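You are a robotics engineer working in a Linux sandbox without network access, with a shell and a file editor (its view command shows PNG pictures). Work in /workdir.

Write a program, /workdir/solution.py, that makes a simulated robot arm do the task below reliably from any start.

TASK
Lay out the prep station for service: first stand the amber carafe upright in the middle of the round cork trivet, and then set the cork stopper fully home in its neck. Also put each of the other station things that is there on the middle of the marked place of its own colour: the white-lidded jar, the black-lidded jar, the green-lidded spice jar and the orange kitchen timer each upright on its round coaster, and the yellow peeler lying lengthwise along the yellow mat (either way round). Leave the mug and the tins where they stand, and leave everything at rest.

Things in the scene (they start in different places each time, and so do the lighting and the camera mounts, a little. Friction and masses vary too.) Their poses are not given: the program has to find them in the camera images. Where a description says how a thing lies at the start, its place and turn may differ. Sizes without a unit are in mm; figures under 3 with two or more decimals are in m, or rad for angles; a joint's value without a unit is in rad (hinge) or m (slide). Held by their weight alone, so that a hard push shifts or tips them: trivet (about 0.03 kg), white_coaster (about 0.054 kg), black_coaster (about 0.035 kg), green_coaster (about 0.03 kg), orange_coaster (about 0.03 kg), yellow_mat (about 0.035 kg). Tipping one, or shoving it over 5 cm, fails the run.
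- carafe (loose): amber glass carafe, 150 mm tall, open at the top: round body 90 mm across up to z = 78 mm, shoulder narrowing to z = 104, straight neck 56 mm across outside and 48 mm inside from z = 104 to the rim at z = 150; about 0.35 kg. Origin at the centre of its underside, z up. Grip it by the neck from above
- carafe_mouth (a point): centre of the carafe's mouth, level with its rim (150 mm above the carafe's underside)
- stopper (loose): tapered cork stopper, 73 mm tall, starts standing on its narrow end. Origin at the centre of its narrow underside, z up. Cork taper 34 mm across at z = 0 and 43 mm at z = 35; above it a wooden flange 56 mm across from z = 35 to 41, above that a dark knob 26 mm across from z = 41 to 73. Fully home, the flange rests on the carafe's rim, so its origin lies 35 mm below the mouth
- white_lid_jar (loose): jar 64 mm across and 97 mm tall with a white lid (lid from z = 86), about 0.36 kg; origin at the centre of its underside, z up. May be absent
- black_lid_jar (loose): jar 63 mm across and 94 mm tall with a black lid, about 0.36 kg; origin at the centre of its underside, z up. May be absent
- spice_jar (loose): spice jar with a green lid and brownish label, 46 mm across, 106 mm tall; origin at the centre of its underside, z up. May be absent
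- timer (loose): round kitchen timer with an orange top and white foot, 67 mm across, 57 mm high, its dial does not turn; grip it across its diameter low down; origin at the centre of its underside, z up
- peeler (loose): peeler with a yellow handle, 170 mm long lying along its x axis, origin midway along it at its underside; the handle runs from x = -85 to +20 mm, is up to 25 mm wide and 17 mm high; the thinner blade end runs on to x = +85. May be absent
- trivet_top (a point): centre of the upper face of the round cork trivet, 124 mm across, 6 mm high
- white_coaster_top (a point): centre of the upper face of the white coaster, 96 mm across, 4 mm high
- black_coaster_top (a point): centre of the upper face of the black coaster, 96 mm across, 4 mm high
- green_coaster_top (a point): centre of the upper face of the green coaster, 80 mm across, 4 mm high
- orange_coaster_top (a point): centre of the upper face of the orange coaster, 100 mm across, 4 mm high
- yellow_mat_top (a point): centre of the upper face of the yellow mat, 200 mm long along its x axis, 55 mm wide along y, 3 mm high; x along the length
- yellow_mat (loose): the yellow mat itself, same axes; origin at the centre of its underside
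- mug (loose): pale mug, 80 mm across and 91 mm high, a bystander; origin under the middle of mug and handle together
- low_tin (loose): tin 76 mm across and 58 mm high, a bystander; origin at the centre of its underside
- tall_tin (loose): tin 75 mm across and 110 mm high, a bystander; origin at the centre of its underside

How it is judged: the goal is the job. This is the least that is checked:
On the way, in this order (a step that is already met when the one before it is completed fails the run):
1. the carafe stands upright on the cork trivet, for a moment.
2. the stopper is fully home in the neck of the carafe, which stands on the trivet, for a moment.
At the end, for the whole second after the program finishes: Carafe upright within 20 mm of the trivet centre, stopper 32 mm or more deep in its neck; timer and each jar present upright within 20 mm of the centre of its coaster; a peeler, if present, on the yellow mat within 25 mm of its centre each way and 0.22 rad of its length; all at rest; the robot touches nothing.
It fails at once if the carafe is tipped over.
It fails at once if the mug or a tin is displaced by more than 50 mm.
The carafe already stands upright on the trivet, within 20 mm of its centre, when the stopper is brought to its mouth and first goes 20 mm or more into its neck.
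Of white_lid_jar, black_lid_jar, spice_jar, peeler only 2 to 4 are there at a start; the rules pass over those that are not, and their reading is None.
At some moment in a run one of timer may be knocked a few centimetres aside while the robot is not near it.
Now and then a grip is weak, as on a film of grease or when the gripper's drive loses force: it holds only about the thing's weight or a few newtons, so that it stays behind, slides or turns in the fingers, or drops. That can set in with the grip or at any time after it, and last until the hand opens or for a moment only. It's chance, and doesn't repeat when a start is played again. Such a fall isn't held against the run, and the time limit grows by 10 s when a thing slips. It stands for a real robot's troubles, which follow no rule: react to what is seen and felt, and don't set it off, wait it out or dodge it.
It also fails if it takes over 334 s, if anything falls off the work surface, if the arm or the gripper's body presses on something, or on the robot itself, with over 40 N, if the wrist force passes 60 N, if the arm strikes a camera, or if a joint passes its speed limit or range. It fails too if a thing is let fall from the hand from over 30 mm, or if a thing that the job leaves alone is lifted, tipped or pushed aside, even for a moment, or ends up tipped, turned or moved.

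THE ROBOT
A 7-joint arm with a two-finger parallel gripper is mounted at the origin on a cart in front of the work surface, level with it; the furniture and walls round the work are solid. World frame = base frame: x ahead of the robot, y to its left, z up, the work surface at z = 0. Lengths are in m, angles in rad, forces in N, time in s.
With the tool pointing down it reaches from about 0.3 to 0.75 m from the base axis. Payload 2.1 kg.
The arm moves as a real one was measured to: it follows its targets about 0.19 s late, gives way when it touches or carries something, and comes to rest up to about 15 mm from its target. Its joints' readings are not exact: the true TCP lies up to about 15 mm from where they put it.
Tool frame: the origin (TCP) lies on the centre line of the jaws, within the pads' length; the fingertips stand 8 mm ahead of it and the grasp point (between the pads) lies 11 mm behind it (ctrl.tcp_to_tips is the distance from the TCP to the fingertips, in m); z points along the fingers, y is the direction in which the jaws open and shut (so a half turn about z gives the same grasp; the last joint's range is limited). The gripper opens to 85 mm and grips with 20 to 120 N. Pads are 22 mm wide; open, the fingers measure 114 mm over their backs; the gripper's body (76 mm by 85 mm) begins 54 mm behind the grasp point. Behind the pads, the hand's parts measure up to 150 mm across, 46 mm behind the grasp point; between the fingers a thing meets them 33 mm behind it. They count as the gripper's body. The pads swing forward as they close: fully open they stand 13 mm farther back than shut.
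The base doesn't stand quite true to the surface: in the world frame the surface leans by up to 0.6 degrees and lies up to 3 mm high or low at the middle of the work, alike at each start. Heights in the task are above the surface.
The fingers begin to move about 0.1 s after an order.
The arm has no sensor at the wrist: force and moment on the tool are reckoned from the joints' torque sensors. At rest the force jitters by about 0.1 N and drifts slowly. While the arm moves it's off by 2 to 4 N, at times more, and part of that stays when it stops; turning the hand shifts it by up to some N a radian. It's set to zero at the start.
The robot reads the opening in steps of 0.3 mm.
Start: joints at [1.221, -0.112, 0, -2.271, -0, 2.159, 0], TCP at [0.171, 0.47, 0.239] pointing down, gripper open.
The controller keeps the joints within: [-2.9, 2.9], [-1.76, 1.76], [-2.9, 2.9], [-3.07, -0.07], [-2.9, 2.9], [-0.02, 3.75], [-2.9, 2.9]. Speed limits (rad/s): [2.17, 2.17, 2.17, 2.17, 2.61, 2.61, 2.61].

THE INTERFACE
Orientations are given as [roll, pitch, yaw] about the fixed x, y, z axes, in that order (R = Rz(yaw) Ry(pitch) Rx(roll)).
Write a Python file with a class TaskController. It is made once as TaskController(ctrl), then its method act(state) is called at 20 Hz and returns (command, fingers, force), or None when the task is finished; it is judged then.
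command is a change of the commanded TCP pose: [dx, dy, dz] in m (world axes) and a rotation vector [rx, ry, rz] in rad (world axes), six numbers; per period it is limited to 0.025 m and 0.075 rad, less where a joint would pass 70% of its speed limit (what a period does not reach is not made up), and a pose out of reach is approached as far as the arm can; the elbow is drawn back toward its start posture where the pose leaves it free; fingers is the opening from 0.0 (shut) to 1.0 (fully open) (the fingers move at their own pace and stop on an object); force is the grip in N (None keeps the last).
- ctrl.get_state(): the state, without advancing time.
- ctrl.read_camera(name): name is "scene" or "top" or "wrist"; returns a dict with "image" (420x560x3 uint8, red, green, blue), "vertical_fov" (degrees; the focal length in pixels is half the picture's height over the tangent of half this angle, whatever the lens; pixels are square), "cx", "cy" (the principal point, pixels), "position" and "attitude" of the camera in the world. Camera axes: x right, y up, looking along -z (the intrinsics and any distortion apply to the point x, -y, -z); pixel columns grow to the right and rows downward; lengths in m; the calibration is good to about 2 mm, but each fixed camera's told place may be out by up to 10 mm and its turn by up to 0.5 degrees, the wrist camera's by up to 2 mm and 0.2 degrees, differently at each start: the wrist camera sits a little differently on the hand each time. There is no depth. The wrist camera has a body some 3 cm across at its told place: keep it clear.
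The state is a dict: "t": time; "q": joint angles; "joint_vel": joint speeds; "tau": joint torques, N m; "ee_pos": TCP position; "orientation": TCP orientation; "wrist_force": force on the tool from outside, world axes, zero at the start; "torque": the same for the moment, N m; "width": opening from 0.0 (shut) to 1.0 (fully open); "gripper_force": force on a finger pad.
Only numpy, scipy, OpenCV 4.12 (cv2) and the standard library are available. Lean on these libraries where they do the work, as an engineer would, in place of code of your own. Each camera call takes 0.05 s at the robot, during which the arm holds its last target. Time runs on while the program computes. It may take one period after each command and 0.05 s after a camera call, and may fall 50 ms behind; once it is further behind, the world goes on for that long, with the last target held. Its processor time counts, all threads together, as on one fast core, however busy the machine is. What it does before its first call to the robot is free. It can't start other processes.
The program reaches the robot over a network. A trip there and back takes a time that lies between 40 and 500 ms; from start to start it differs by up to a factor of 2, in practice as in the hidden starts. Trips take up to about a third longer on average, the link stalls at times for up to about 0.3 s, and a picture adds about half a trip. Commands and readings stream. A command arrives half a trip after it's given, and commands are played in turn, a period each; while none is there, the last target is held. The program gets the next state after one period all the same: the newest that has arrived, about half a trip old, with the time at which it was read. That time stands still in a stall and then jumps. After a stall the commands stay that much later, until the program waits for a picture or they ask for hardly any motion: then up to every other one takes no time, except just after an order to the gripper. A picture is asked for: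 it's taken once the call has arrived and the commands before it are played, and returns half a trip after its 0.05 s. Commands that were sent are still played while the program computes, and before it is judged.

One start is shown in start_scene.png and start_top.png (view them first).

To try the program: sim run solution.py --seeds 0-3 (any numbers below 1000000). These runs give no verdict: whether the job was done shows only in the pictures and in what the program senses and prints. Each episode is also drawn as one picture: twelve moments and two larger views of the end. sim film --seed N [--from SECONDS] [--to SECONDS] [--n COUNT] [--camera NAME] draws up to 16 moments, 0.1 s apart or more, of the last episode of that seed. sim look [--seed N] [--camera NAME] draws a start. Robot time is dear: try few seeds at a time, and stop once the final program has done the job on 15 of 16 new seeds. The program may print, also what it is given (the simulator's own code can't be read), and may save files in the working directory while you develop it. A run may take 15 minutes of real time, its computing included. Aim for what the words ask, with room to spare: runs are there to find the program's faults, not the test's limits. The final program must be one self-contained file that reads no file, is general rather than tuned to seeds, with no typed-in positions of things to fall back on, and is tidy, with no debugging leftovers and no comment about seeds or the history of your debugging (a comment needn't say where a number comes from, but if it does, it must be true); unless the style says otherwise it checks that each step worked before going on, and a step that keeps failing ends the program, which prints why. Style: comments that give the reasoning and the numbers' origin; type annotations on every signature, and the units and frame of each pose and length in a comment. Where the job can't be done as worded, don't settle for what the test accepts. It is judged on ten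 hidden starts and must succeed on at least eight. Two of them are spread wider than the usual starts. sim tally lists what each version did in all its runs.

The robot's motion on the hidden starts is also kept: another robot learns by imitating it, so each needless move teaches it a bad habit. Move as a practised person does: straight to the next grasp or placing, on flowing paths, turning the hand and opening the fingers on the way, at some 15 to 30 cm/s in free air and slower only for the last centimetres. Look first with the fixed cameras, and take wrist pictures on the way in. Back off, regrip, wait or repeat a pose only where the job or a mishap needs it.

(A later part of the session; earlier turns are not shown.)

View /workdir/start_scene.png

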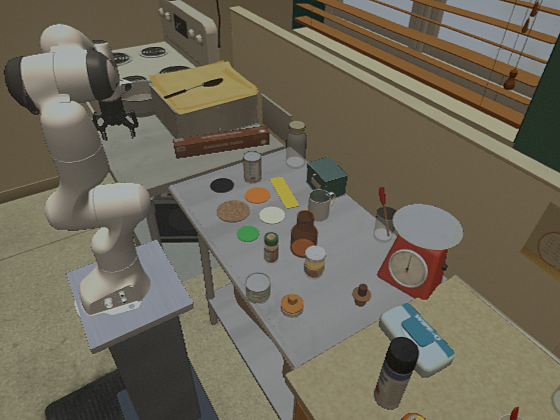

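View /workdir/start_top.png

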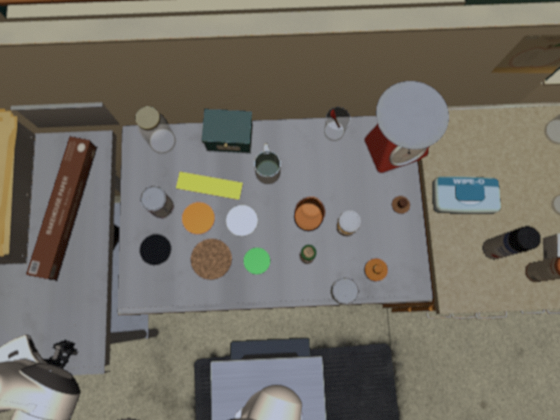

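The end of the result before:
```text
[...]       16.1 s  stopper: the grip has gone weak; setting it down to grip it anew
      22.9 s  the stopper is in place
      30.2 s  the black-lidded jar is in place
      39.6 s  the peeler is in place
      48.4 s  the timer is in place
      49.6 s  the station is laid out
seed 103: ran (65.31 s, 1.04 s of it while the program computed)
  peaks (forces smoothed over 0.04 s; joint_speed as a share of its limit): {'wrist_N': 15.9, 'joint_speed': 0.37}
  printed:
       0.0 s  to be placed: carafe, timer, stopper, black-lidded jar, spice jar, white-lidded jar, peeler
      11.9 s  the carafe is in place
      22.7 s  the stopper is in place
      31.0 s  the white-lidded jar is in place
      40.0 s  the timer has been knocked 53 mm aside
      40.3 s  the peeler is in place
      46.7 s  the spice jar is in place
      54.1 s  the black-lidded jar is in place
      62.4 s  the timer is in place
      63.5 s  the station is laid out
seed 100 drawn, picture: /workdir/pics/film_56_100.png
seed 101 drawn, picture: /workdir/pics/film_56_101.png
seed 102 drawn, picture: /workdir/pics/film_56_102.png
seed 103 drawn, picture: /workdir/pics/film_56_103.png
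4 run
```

```bash
cd /workdir; cat > dev/ends.py <<'E'
import cv2,sys,numpy as np
rows=[]
for f in sys.argv[1:]:
    im=cv2.imread(f); h,w=im.shape[:2]
    top=cv2.resize(im[h-450+80:h-450+350,600+110:600+480],None,fx=2,fy=2,interpolation=cv2.INTER_CUBIC)
    sc=cv2.resize(im[450+50:450+185,900+80:900+215],(540,540),interpolation=cv2.INTER_CUBIC)
    wr=cv2.resize(im[h-450:,:600],(720,540))
    r=np.hstack([top,sc,wr]); cv2.putText(r,f[-7:-4],(5,30),0,1,(0,0,255),2); rows.append(r)
cv2.imwrite('m.png',np.vstack(rows))
E
python3 dev/ends.py pics/film_56_10?.png; sim tally | tail -2
```

View /workdir/m.png

```text
version 14, dev/weak.py: 1 runs, on seeds 23; peak wrist force 12 N, highest fall 42 mm, largest shift of a thing to be left alone 0 mm
version 15, solution.py as it stands: 4 runs, on seeds 100-103; peak wrist force 21 N, highest fall 0 mm, largest shift of a thing to be left alone 0 mm
```

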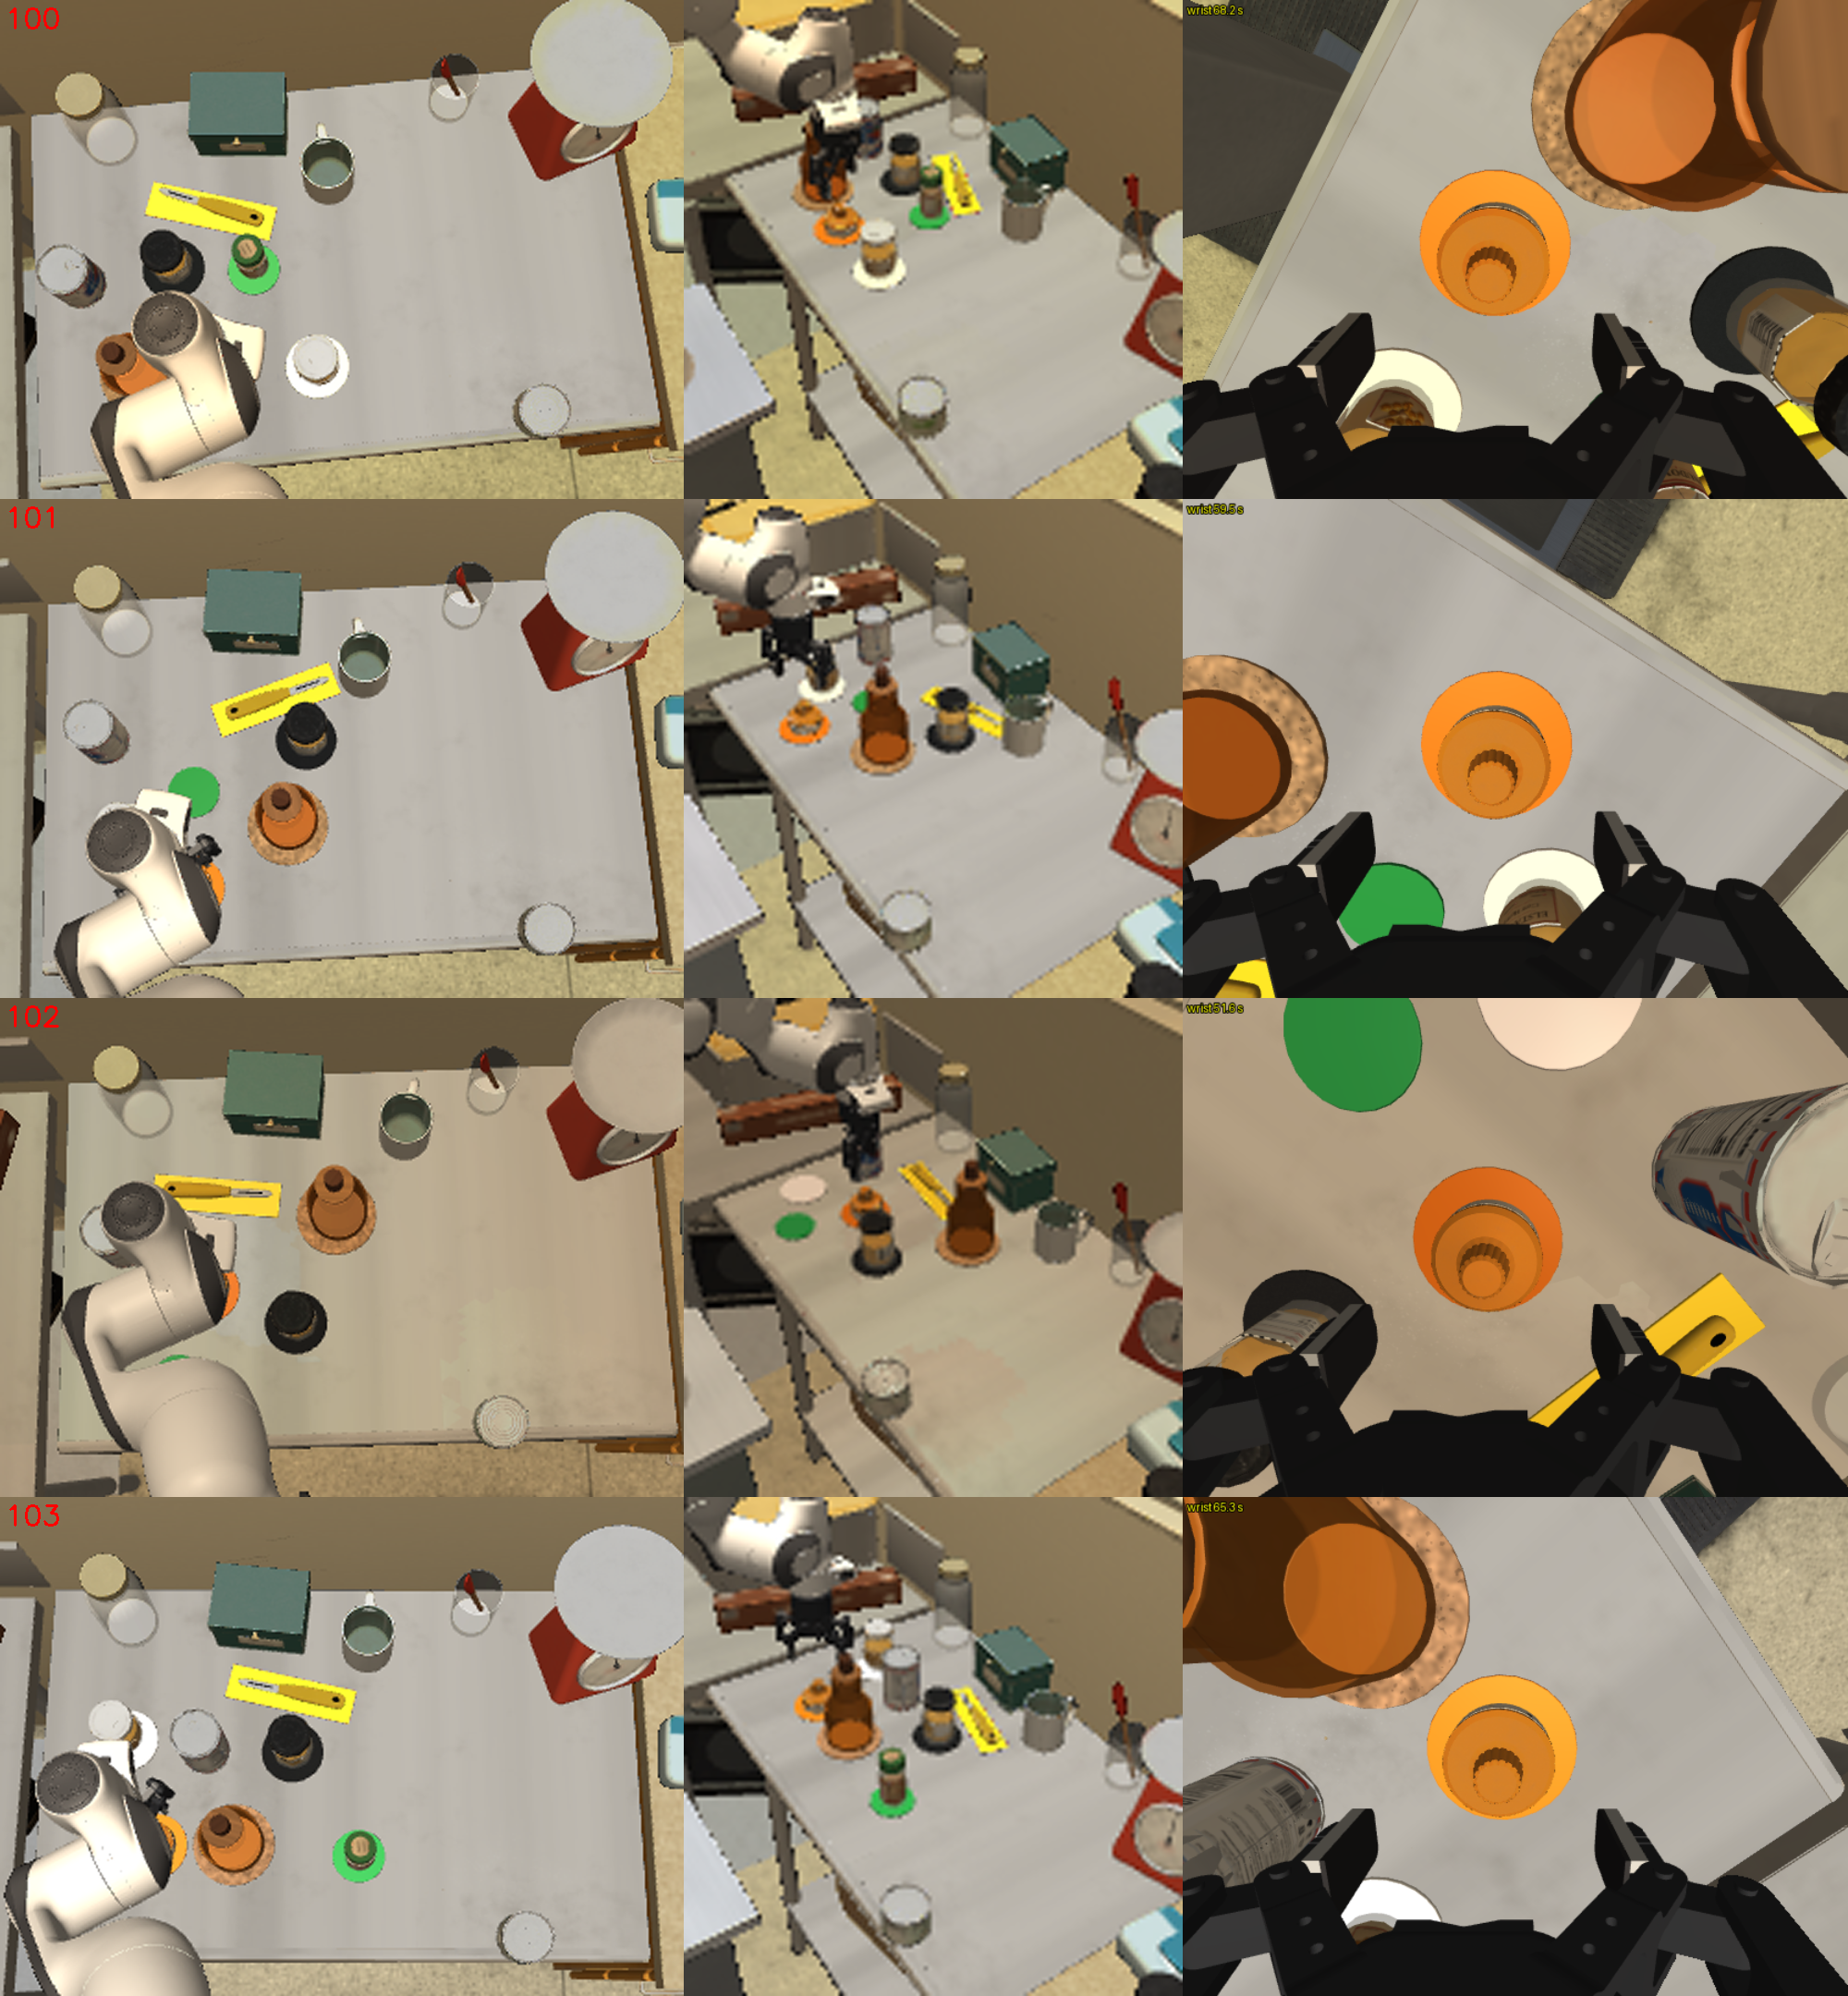

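```bash
cd /workdir; sim run solution.py --seeds 104-107; python3 dev/ends.py pics/film_*_10[4-7].png; sim tally | tail -1
```

View /workdir/m.png

```text
seed 104: ran (66.68 s, 0.98 s of it while the program computed)
  peaks (forces smoothed over 0.04 s; joint_speed as a share of its limit): {'wrist_N': 19.34, 'joint_speed': 0.5}
  printed:
       0.0 s  to be placed: carafe, timer, stopper, black-lidded jar, white-lidded jar, peeler
      11.1 s  the carafe is in place
      16.7 s  stopper: the grip has gone weak; setting it down to grip it anew
      24.5 s  the stopper is in place
      32.9 s  the timer has been knocked 71 mm aside
      33.3 s  the black-lidded jar is in place
      43.2 s  the white-lidded jar is in place
      53.1 s  the peeler is in place
      63.5 s  the timer is in place
      64.7 s  the station is laid out
seed 105: ran (52.17 s, 0.92 s of it while the program computed)
  peaks (forces smoothed over 0.04 s; joint_speed as a share of its limit): {'wrist_N': 20.75, 'joint_speed': 0.33}
  printed:
       0.0 s  to be placed: carafe, timer, stopper, white-lidded jar, peeler
       9.1 s  the carafe is in place
      14.6 s  stopper: the grip has gone weak; setting it down to grip it anew
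      22.2 s  the stopper is in place
      31.1 s  the peeler is in place
      40.6 s  the white-lidded jar is in place
      49.2 s  the timer is in place
      50.3 s  the station is laid out
seed 106: ran (72.45 s, 1.0 s of it while the program computed)
  peaks (forces smoothed over 0.04 s; joint_speed as a share of its limit): {'wrist_N': 21.42, 'joint_speed': 0.34}
  printed:
       0.0 s  to be placed: carafe, timer, stopper, black-lidded jar, spice jar, white-lidded jar, peeler
      12.1 s  the carafe is in place
      23.2 s  the stopper is in place
      29.3 s  spice jar: the grip has gone weak; setting it down to grip it anew
      36.0 s  the spice jar is in place
      42.9 s  the black-lidded jar is in place
      51.6 s  the timer has been knocked 35 mm aside
      51.9 s  the white-lidded jar is in place
      61.3 s  the peeler is in place
      69.4 s  the timer is in place
      70.5 s  the station is laid out
seed 107: ran (79.35 s, 1.09 s of it while the program computed)
  peaks (forces smoothed over 0.04 s; joint_speed as a share of its limit): {'wrist_N': 15.39, 'joint_speed': 0.56}
  printed:
       0.0 s  to be placed: carafe, timer, stopper, black-lidded jar, spice jar, white-lidded jar, peeler
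       8.0 s  carafe: the grip has gone weak; setting it down to grip it anew
      17.8 s  the carafe is in place
      23.0 s  the timer has been knocked 38 mm aside
      23.7 s  stopper: the grip has gone weak; setting it down to grip it anew
      31.3 s  the stopper is in place
      40.9 s  the peeler is in place
      47.6 s  the spice jar is in place
      57.3 s  the white-lidded jar is in place
      66.4 s  the black-lidded jar is in place
      76.3 s  the timer is in place
      77.4 s  the station is laid out
seed 104 drawn, picture: /workdir/pics/film_60_104.png
seed 105 drawn, picture: /workdir/pics/film_60_105.png
seed 106 drawn, picture: /workdir/pics/film_60_106.png
seed 107 drawn, picture: /workdir/pics/film_60_107.png
4 run
version 15, solution.py as it stands: 8 runs, on seeds 100-107; peak wrist force 21 N, highest fall 0 mm, largest shift of a thing to be left alone 0 mm
```

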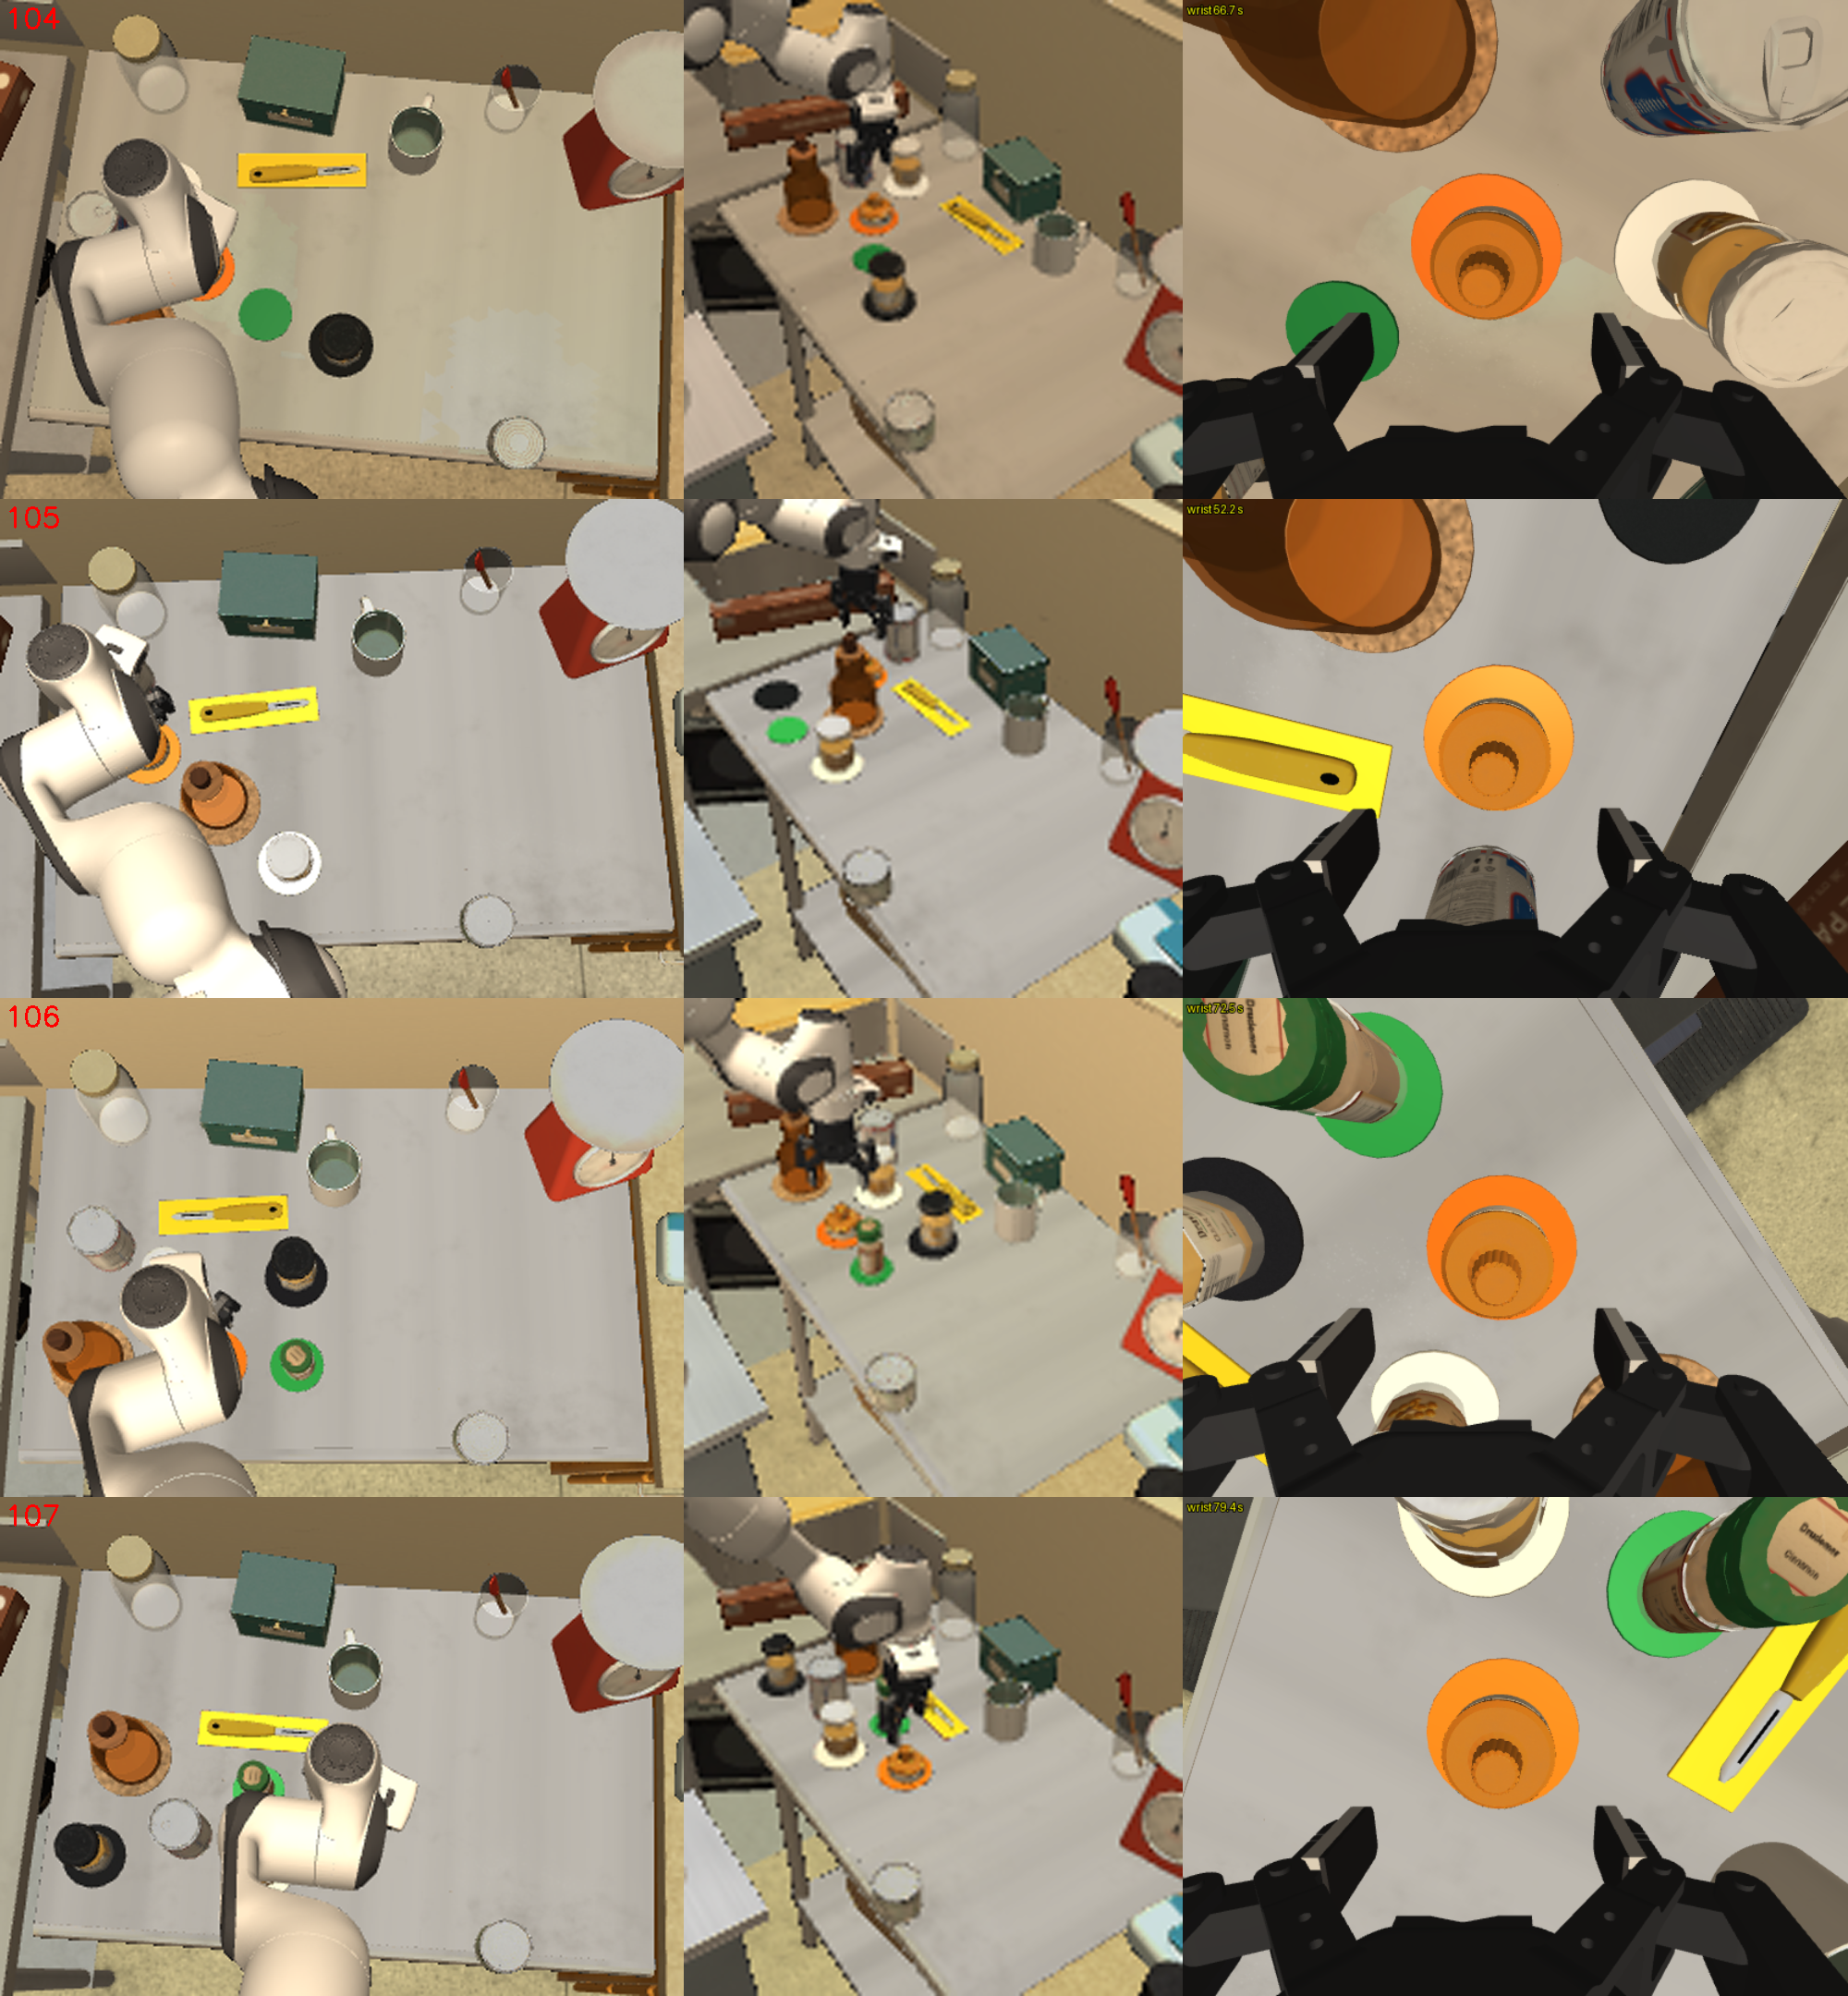

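```bash
cd /workdir; sim run solution.py --seeds 108-111; python3 dev/ends.py pics/film_*_10[89].png pics/film_*_11[01].png; sim tally | tail -1
```

View /workdir/m.png

```text
seed 108: ran (48.48 s, 0.92 s of it while the program computed)
  peaks (forces smoothed over 0.04 s; joint_speed as a share of its limit): {'wrist_N': 20.41, 'joint_speed': 0.51}
  printed:
       0.0 s  to be placed: carafe, timer, stopper, black-lidded jar, white-lidded jar
      10.2 s  the carafe is in place
      18.5 s  the stopper is in place
      27.4 s  the black-lidded jar is in place
      34.1 s  the white-lidded jar is in place
      45.6 s  the timer is in place
      46.7 s  the station is laid out
seed 109: ran (71.4 s, 0.98 s of it while the program computed)
  peaks (forces smoothed over 0.04 s; joint_speed as a share of its limit): {'wrist_N': 18.68, 'joint_speed': 0.41}
  printed:
       0.0 s  to be placed: carafe, timer, stopper, black-lidded jar, spice jar, white-lidded jar, peeler
       9.8 s  the carafe is in place
      14.0 s  stopper: the grip has gone weak; setting it down to grip it anew
      20.7 s  the stopper is in place
      28.8 s  the white-lidded jar is in place
      38.4 s  the black-lidded jar is in place
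      48.1 s  the spice jar is in place
      53.0 s  peeler: the grip has gone weak; setting it down to grip it anew
      59.3 s  the peeler is in place
      68.2 s  the timer is in place
      69.6 s  the station is laid out
seed 110: ran (53.61 s, 0.95 s of it while the program computed)
  peaks (forces smoothed over 0.04 s; joint_speed as a share of its limit): {'wrist_N': 15.34, 'joint_speed': 0.34}
  printed:
       0.0 s  to be placed: carafe, timer, stopper, spice jar, peeler
      12.7 s  the carafe is in place
      23.7 s  the stopper is in place
      33.5 s  the spice jar is in place
      42.5 s  the timer has been knocked 40 mm aside
      42.8 s  the peeler is in place
      50.7 s  the timer is in place
      51.8 s  the station is laid out
seed 111: ran (69.22 s, 1.02 s of it while the program computed)
  peaks (forces smoothed over 0.04 s; joint_speed as a share of its limit): {'wrist_N': 15.99, 'joint_speed': 0.52}
  printed:
       0.0 s  to be placed: carafe, timer, stopper, black-lidded jar, spice jar, white-lidded jar, peeler
      11.7 s  the carafe is in place
      20.1 s  the stopper is in place
      24.3 s  spice jar: the grip has gone weak; setting it down to grip it anew
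      25.7 s  the timer has been knocked 41 mm aside
      31.4 s  the spice jar is in place
      39.6 s  the white-lidded jar is in place
      48.6 s  the peeler is in place
      57.2 s  the black-lidded jar is in place
      66.3 s  the timer is in place
      67.4 s  the station is laid out
seed 108 drawn, picture: /workdir/pics/film_64_108.png
seed 109 drawn, picture: /workdir/pics/film_64_109.png
seed 110 drawn, picture: /workdir/pics/film_64_110.png
seed 111 drawn, picture: /workdir/pics/film_64_111.png
4 run
version 15, solution.py as it stands: 12 runs, on seeds 100-111; peak wrist force 21 N, highest fall 0 mm, largest shift of a thing to be left alone 0 mm
```

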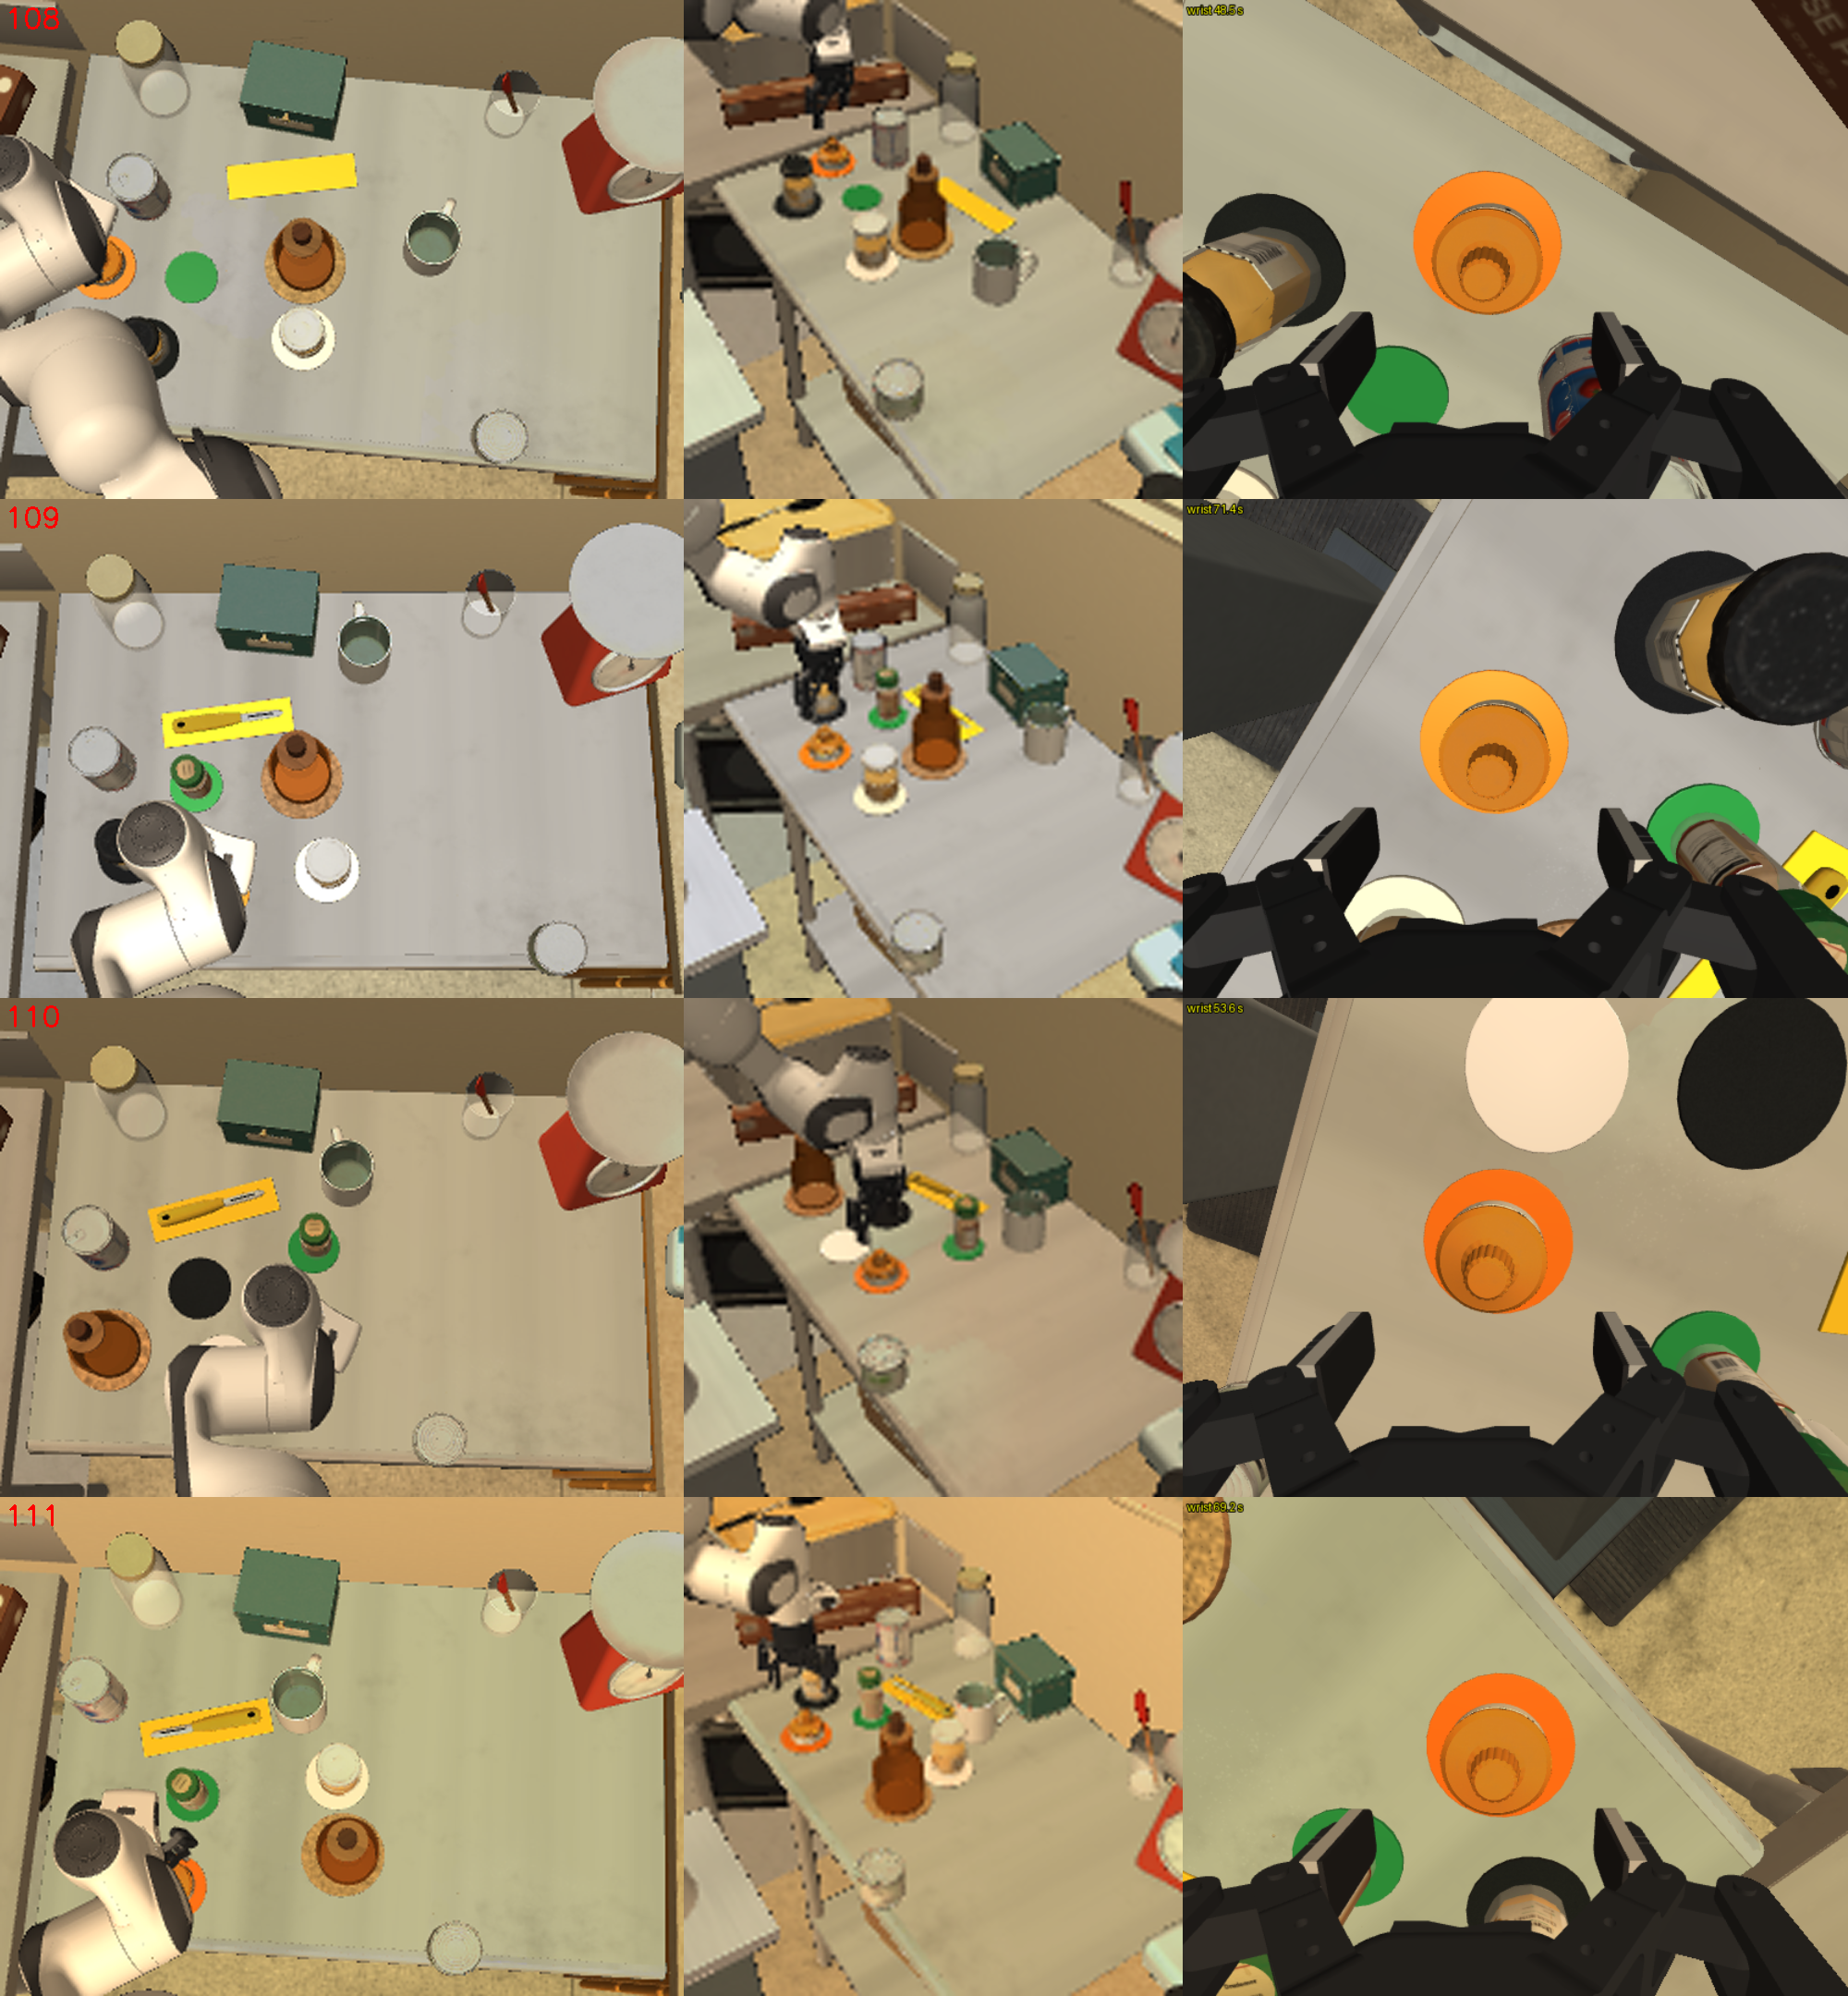

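```bash
cd /workdir; sim run solution.py --seeds 112-115; python3 dev/ends.py pics/film_*_11[2-5].png; sim tally | tail -1; md5sum solution.py
```

View /workdir/m.png

```text
seed 112: ran (69.06 s, 0.99 s of it while the program computed)
  peaks (forces smoothed over 0.04 s; joint_speed as a share of its limit): {'wrist_N': 20.97, 'joint_speed': 0.45}
  printed:
       0.0 s  to be placed: carafe, timer, stopper, black-lidded jar, spice jar, white-lidded jar, peeler
      10.5 s  the carafe is in place
      20.6 s  the stopper is in place
      28.1 s  the spice jar is in place
      32.3 s  the timer has been knocked 62 mm aside
      37.5 s  the white-lidded jar is in place
      47.3 s  the peeler is in place
      56.6 s  the black-lidded jar is in place
      66.0 s  the timer is in place
      67.1 s  the station is laid out
seed 113: ran (60.53 s, 1.02 s of it while the program computed)
  peaks (forces smoothed over 0.04 s; joint_speed as a share of its limit): {'wrist_N': 20.17, 'joint_speed': 0.56}
  printed:
       0.0 s  to be placed: carafe, timer, stopper, black-lidded jar, white-lidded jar, peeler
      12.6 s  the carafe is in place
      23.1 s  the stopper is in place
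      30.6 s  the white-lidded jar is in place
      39.0 s  the peeler is in place
      48.6 s  the black-lidded jar is in place
      57.5 s  the timer is in place
      58.6 s  the station is laid out
seed 114: ran (48.26 s, 0.92 s of it while the program computed)
  peaks (forces smoothed over 0.04 s; joint_speed as a share of its limit): {'wrist_N': 18.11, 'joint_speed': 0.41}
  printed:
       0.0 s  to be placed: carafe, timer, stopper, spice jar, white-lidded jar
       9.6 s  the carafe is in place
      19.5 s  the stopper is in place
      28.7 s  the white-lidded jar is in place
      38.0 s  the spice jar is in place
      45.4 s  the timer is in place
      46.4 s  the station is laid out
seed 115: ran (61.77 s, 1.0 s of it while the program computed)
  peaks (forces smoothed over 0.04 s; joint_speed as a share of its limit): {'wrist_N': 18.22, 'joint_speed': 0.41}
  printed:
       0.0 s  to be placed: carafe, timer, stopper, black-lidded jar, spice jar, peeler
      11.8 s  the carafe is in place
      21.5 s  the stopper is in place
      29.5 s  the timer has been knocked 46 mm aside
      29.9 s  the black-lidded jar is in place
      39.0 s  the peeler is in place
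      49.4 s  the spice jar is in place
      58.5 s  the timer is in place
      59.7 s  the station is laid out
seed 112 drawn, picture: /workdir/pics/film_68_112.png
seed 113 drawn, picture: /workdir/pics/film_68_113.png
seed 114 drawn, picture: /workdir/pics/film_68_114.png
seed 115 drawn, picture: /workdir/pics/film_68_115.png
4 run
version 15, solution.py as it stands: 16 runs, on seeds 100-115; peak wrist force 21 N, highest fall 0 mm, largest shift of a thing to be left alone 0 mm
f8912ad0a48bdab120c03ef53f38c6de  solution.py
```

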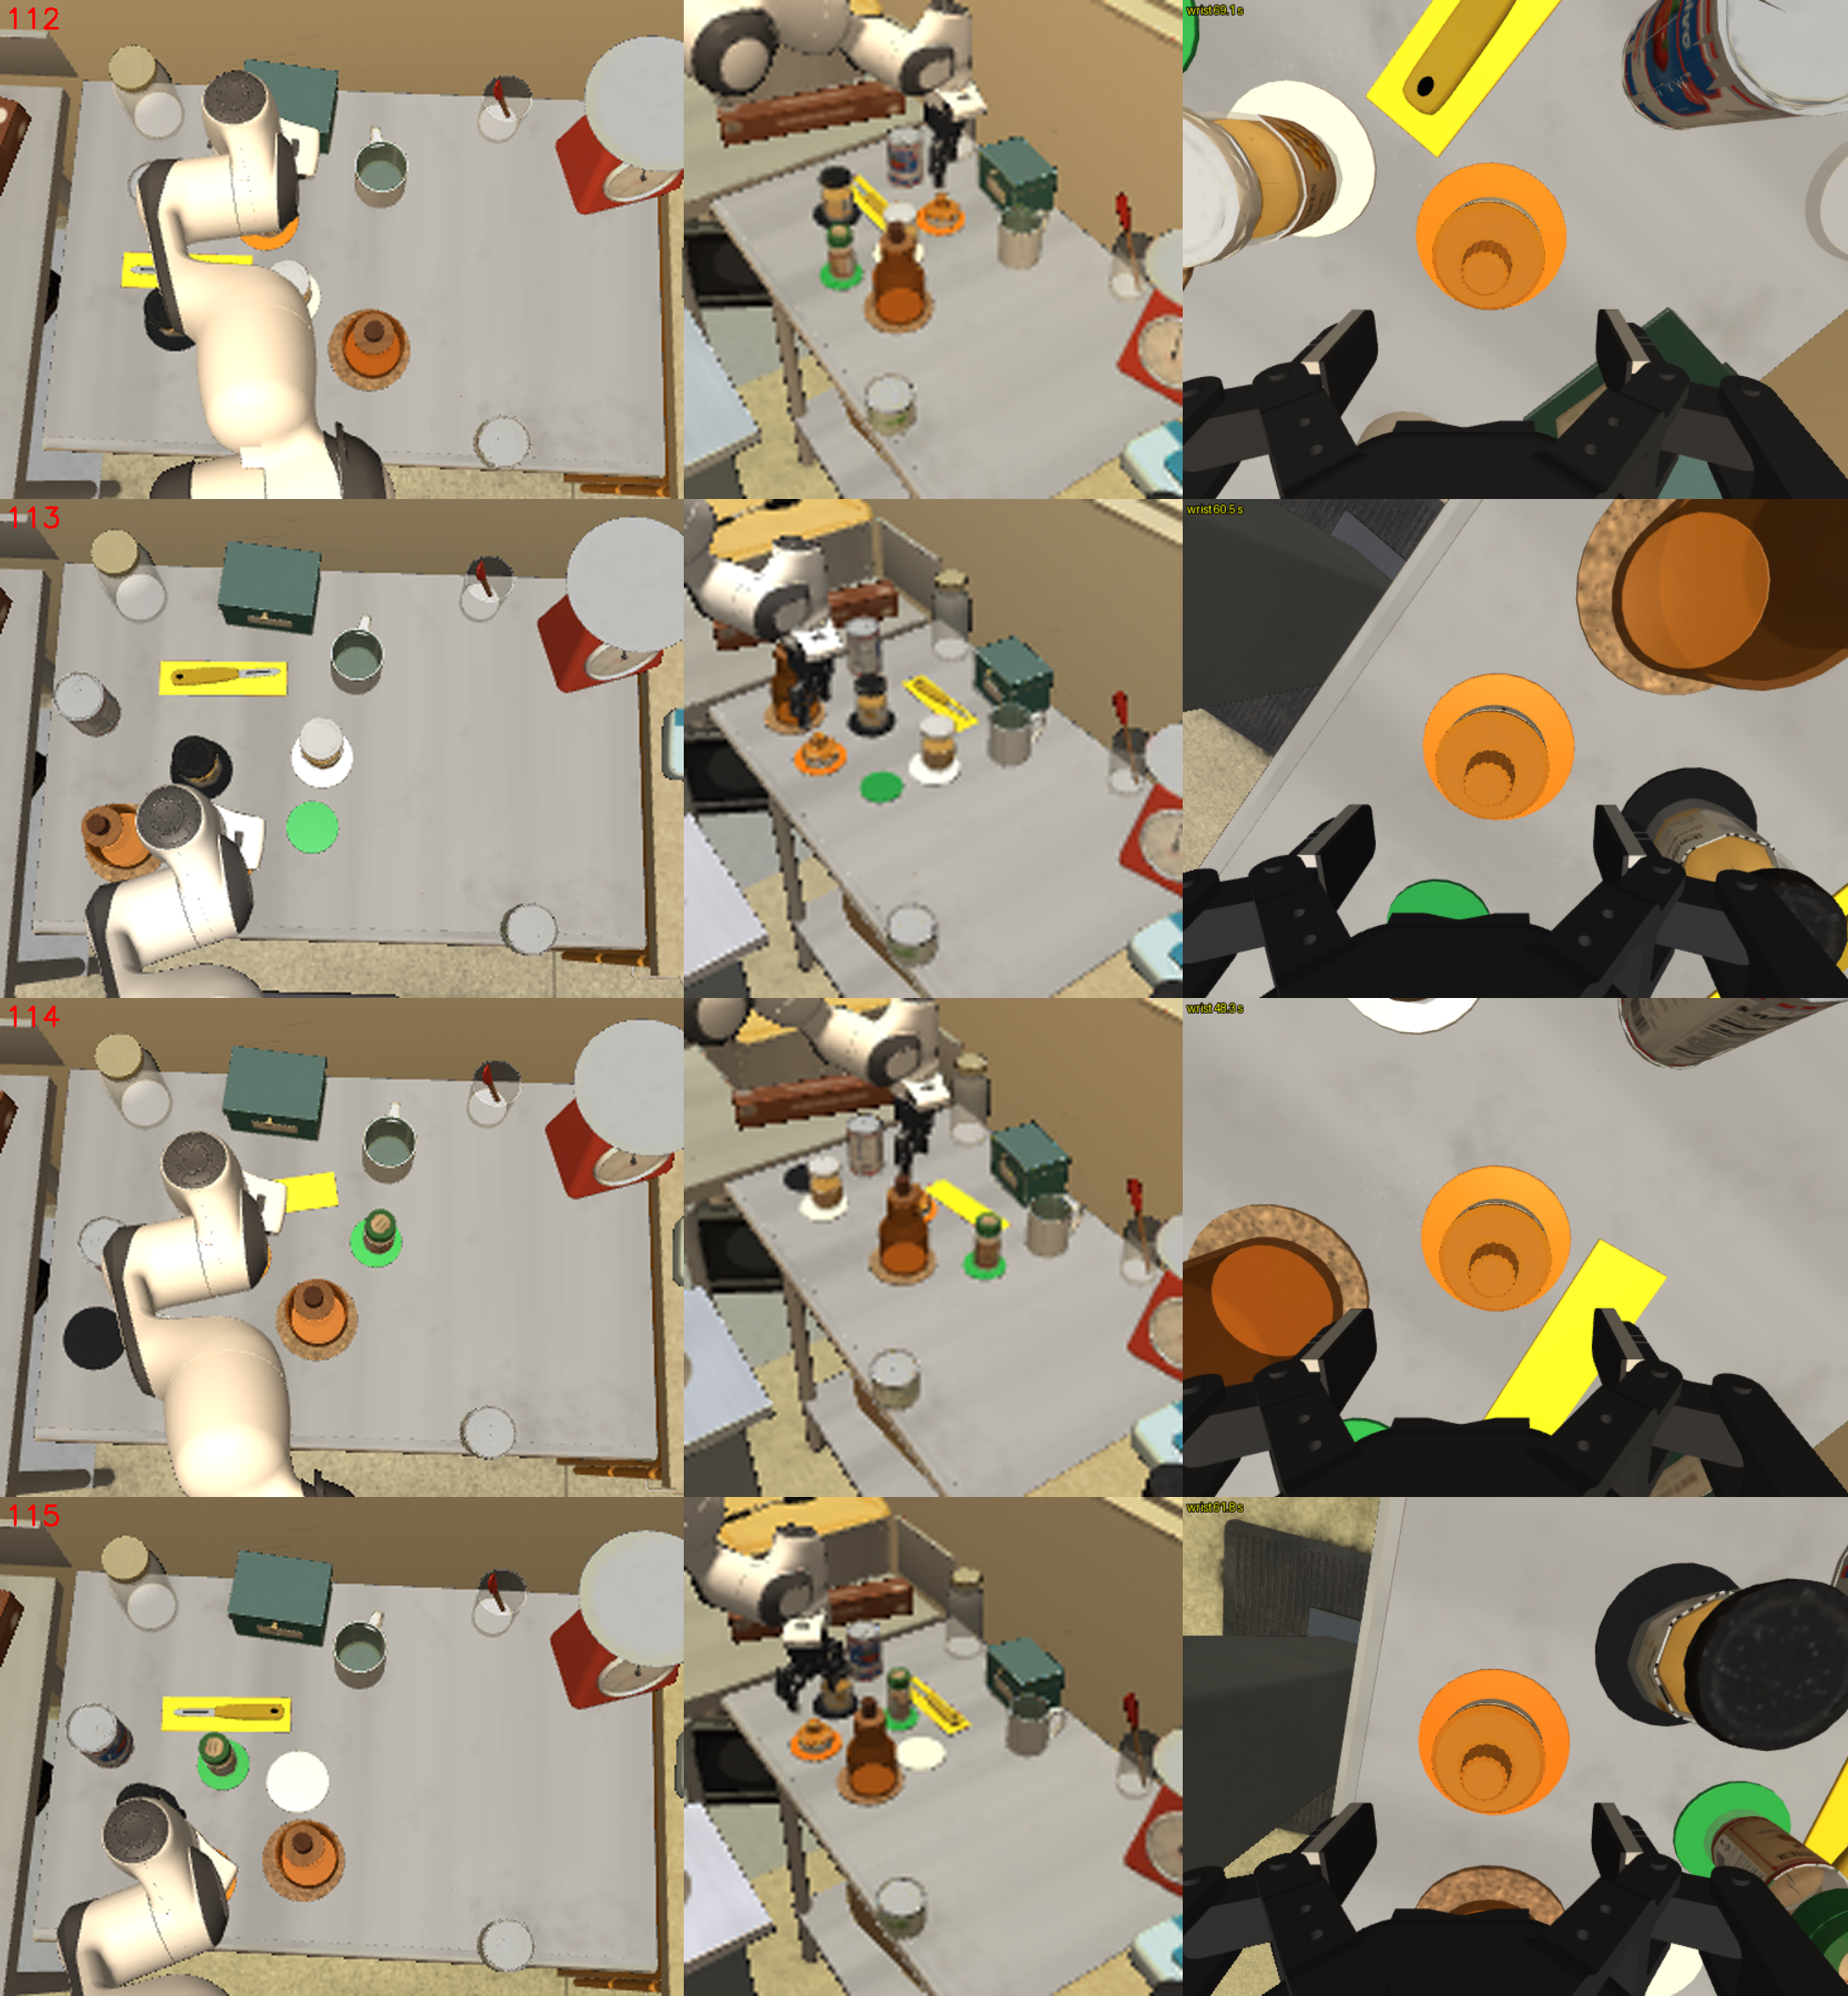

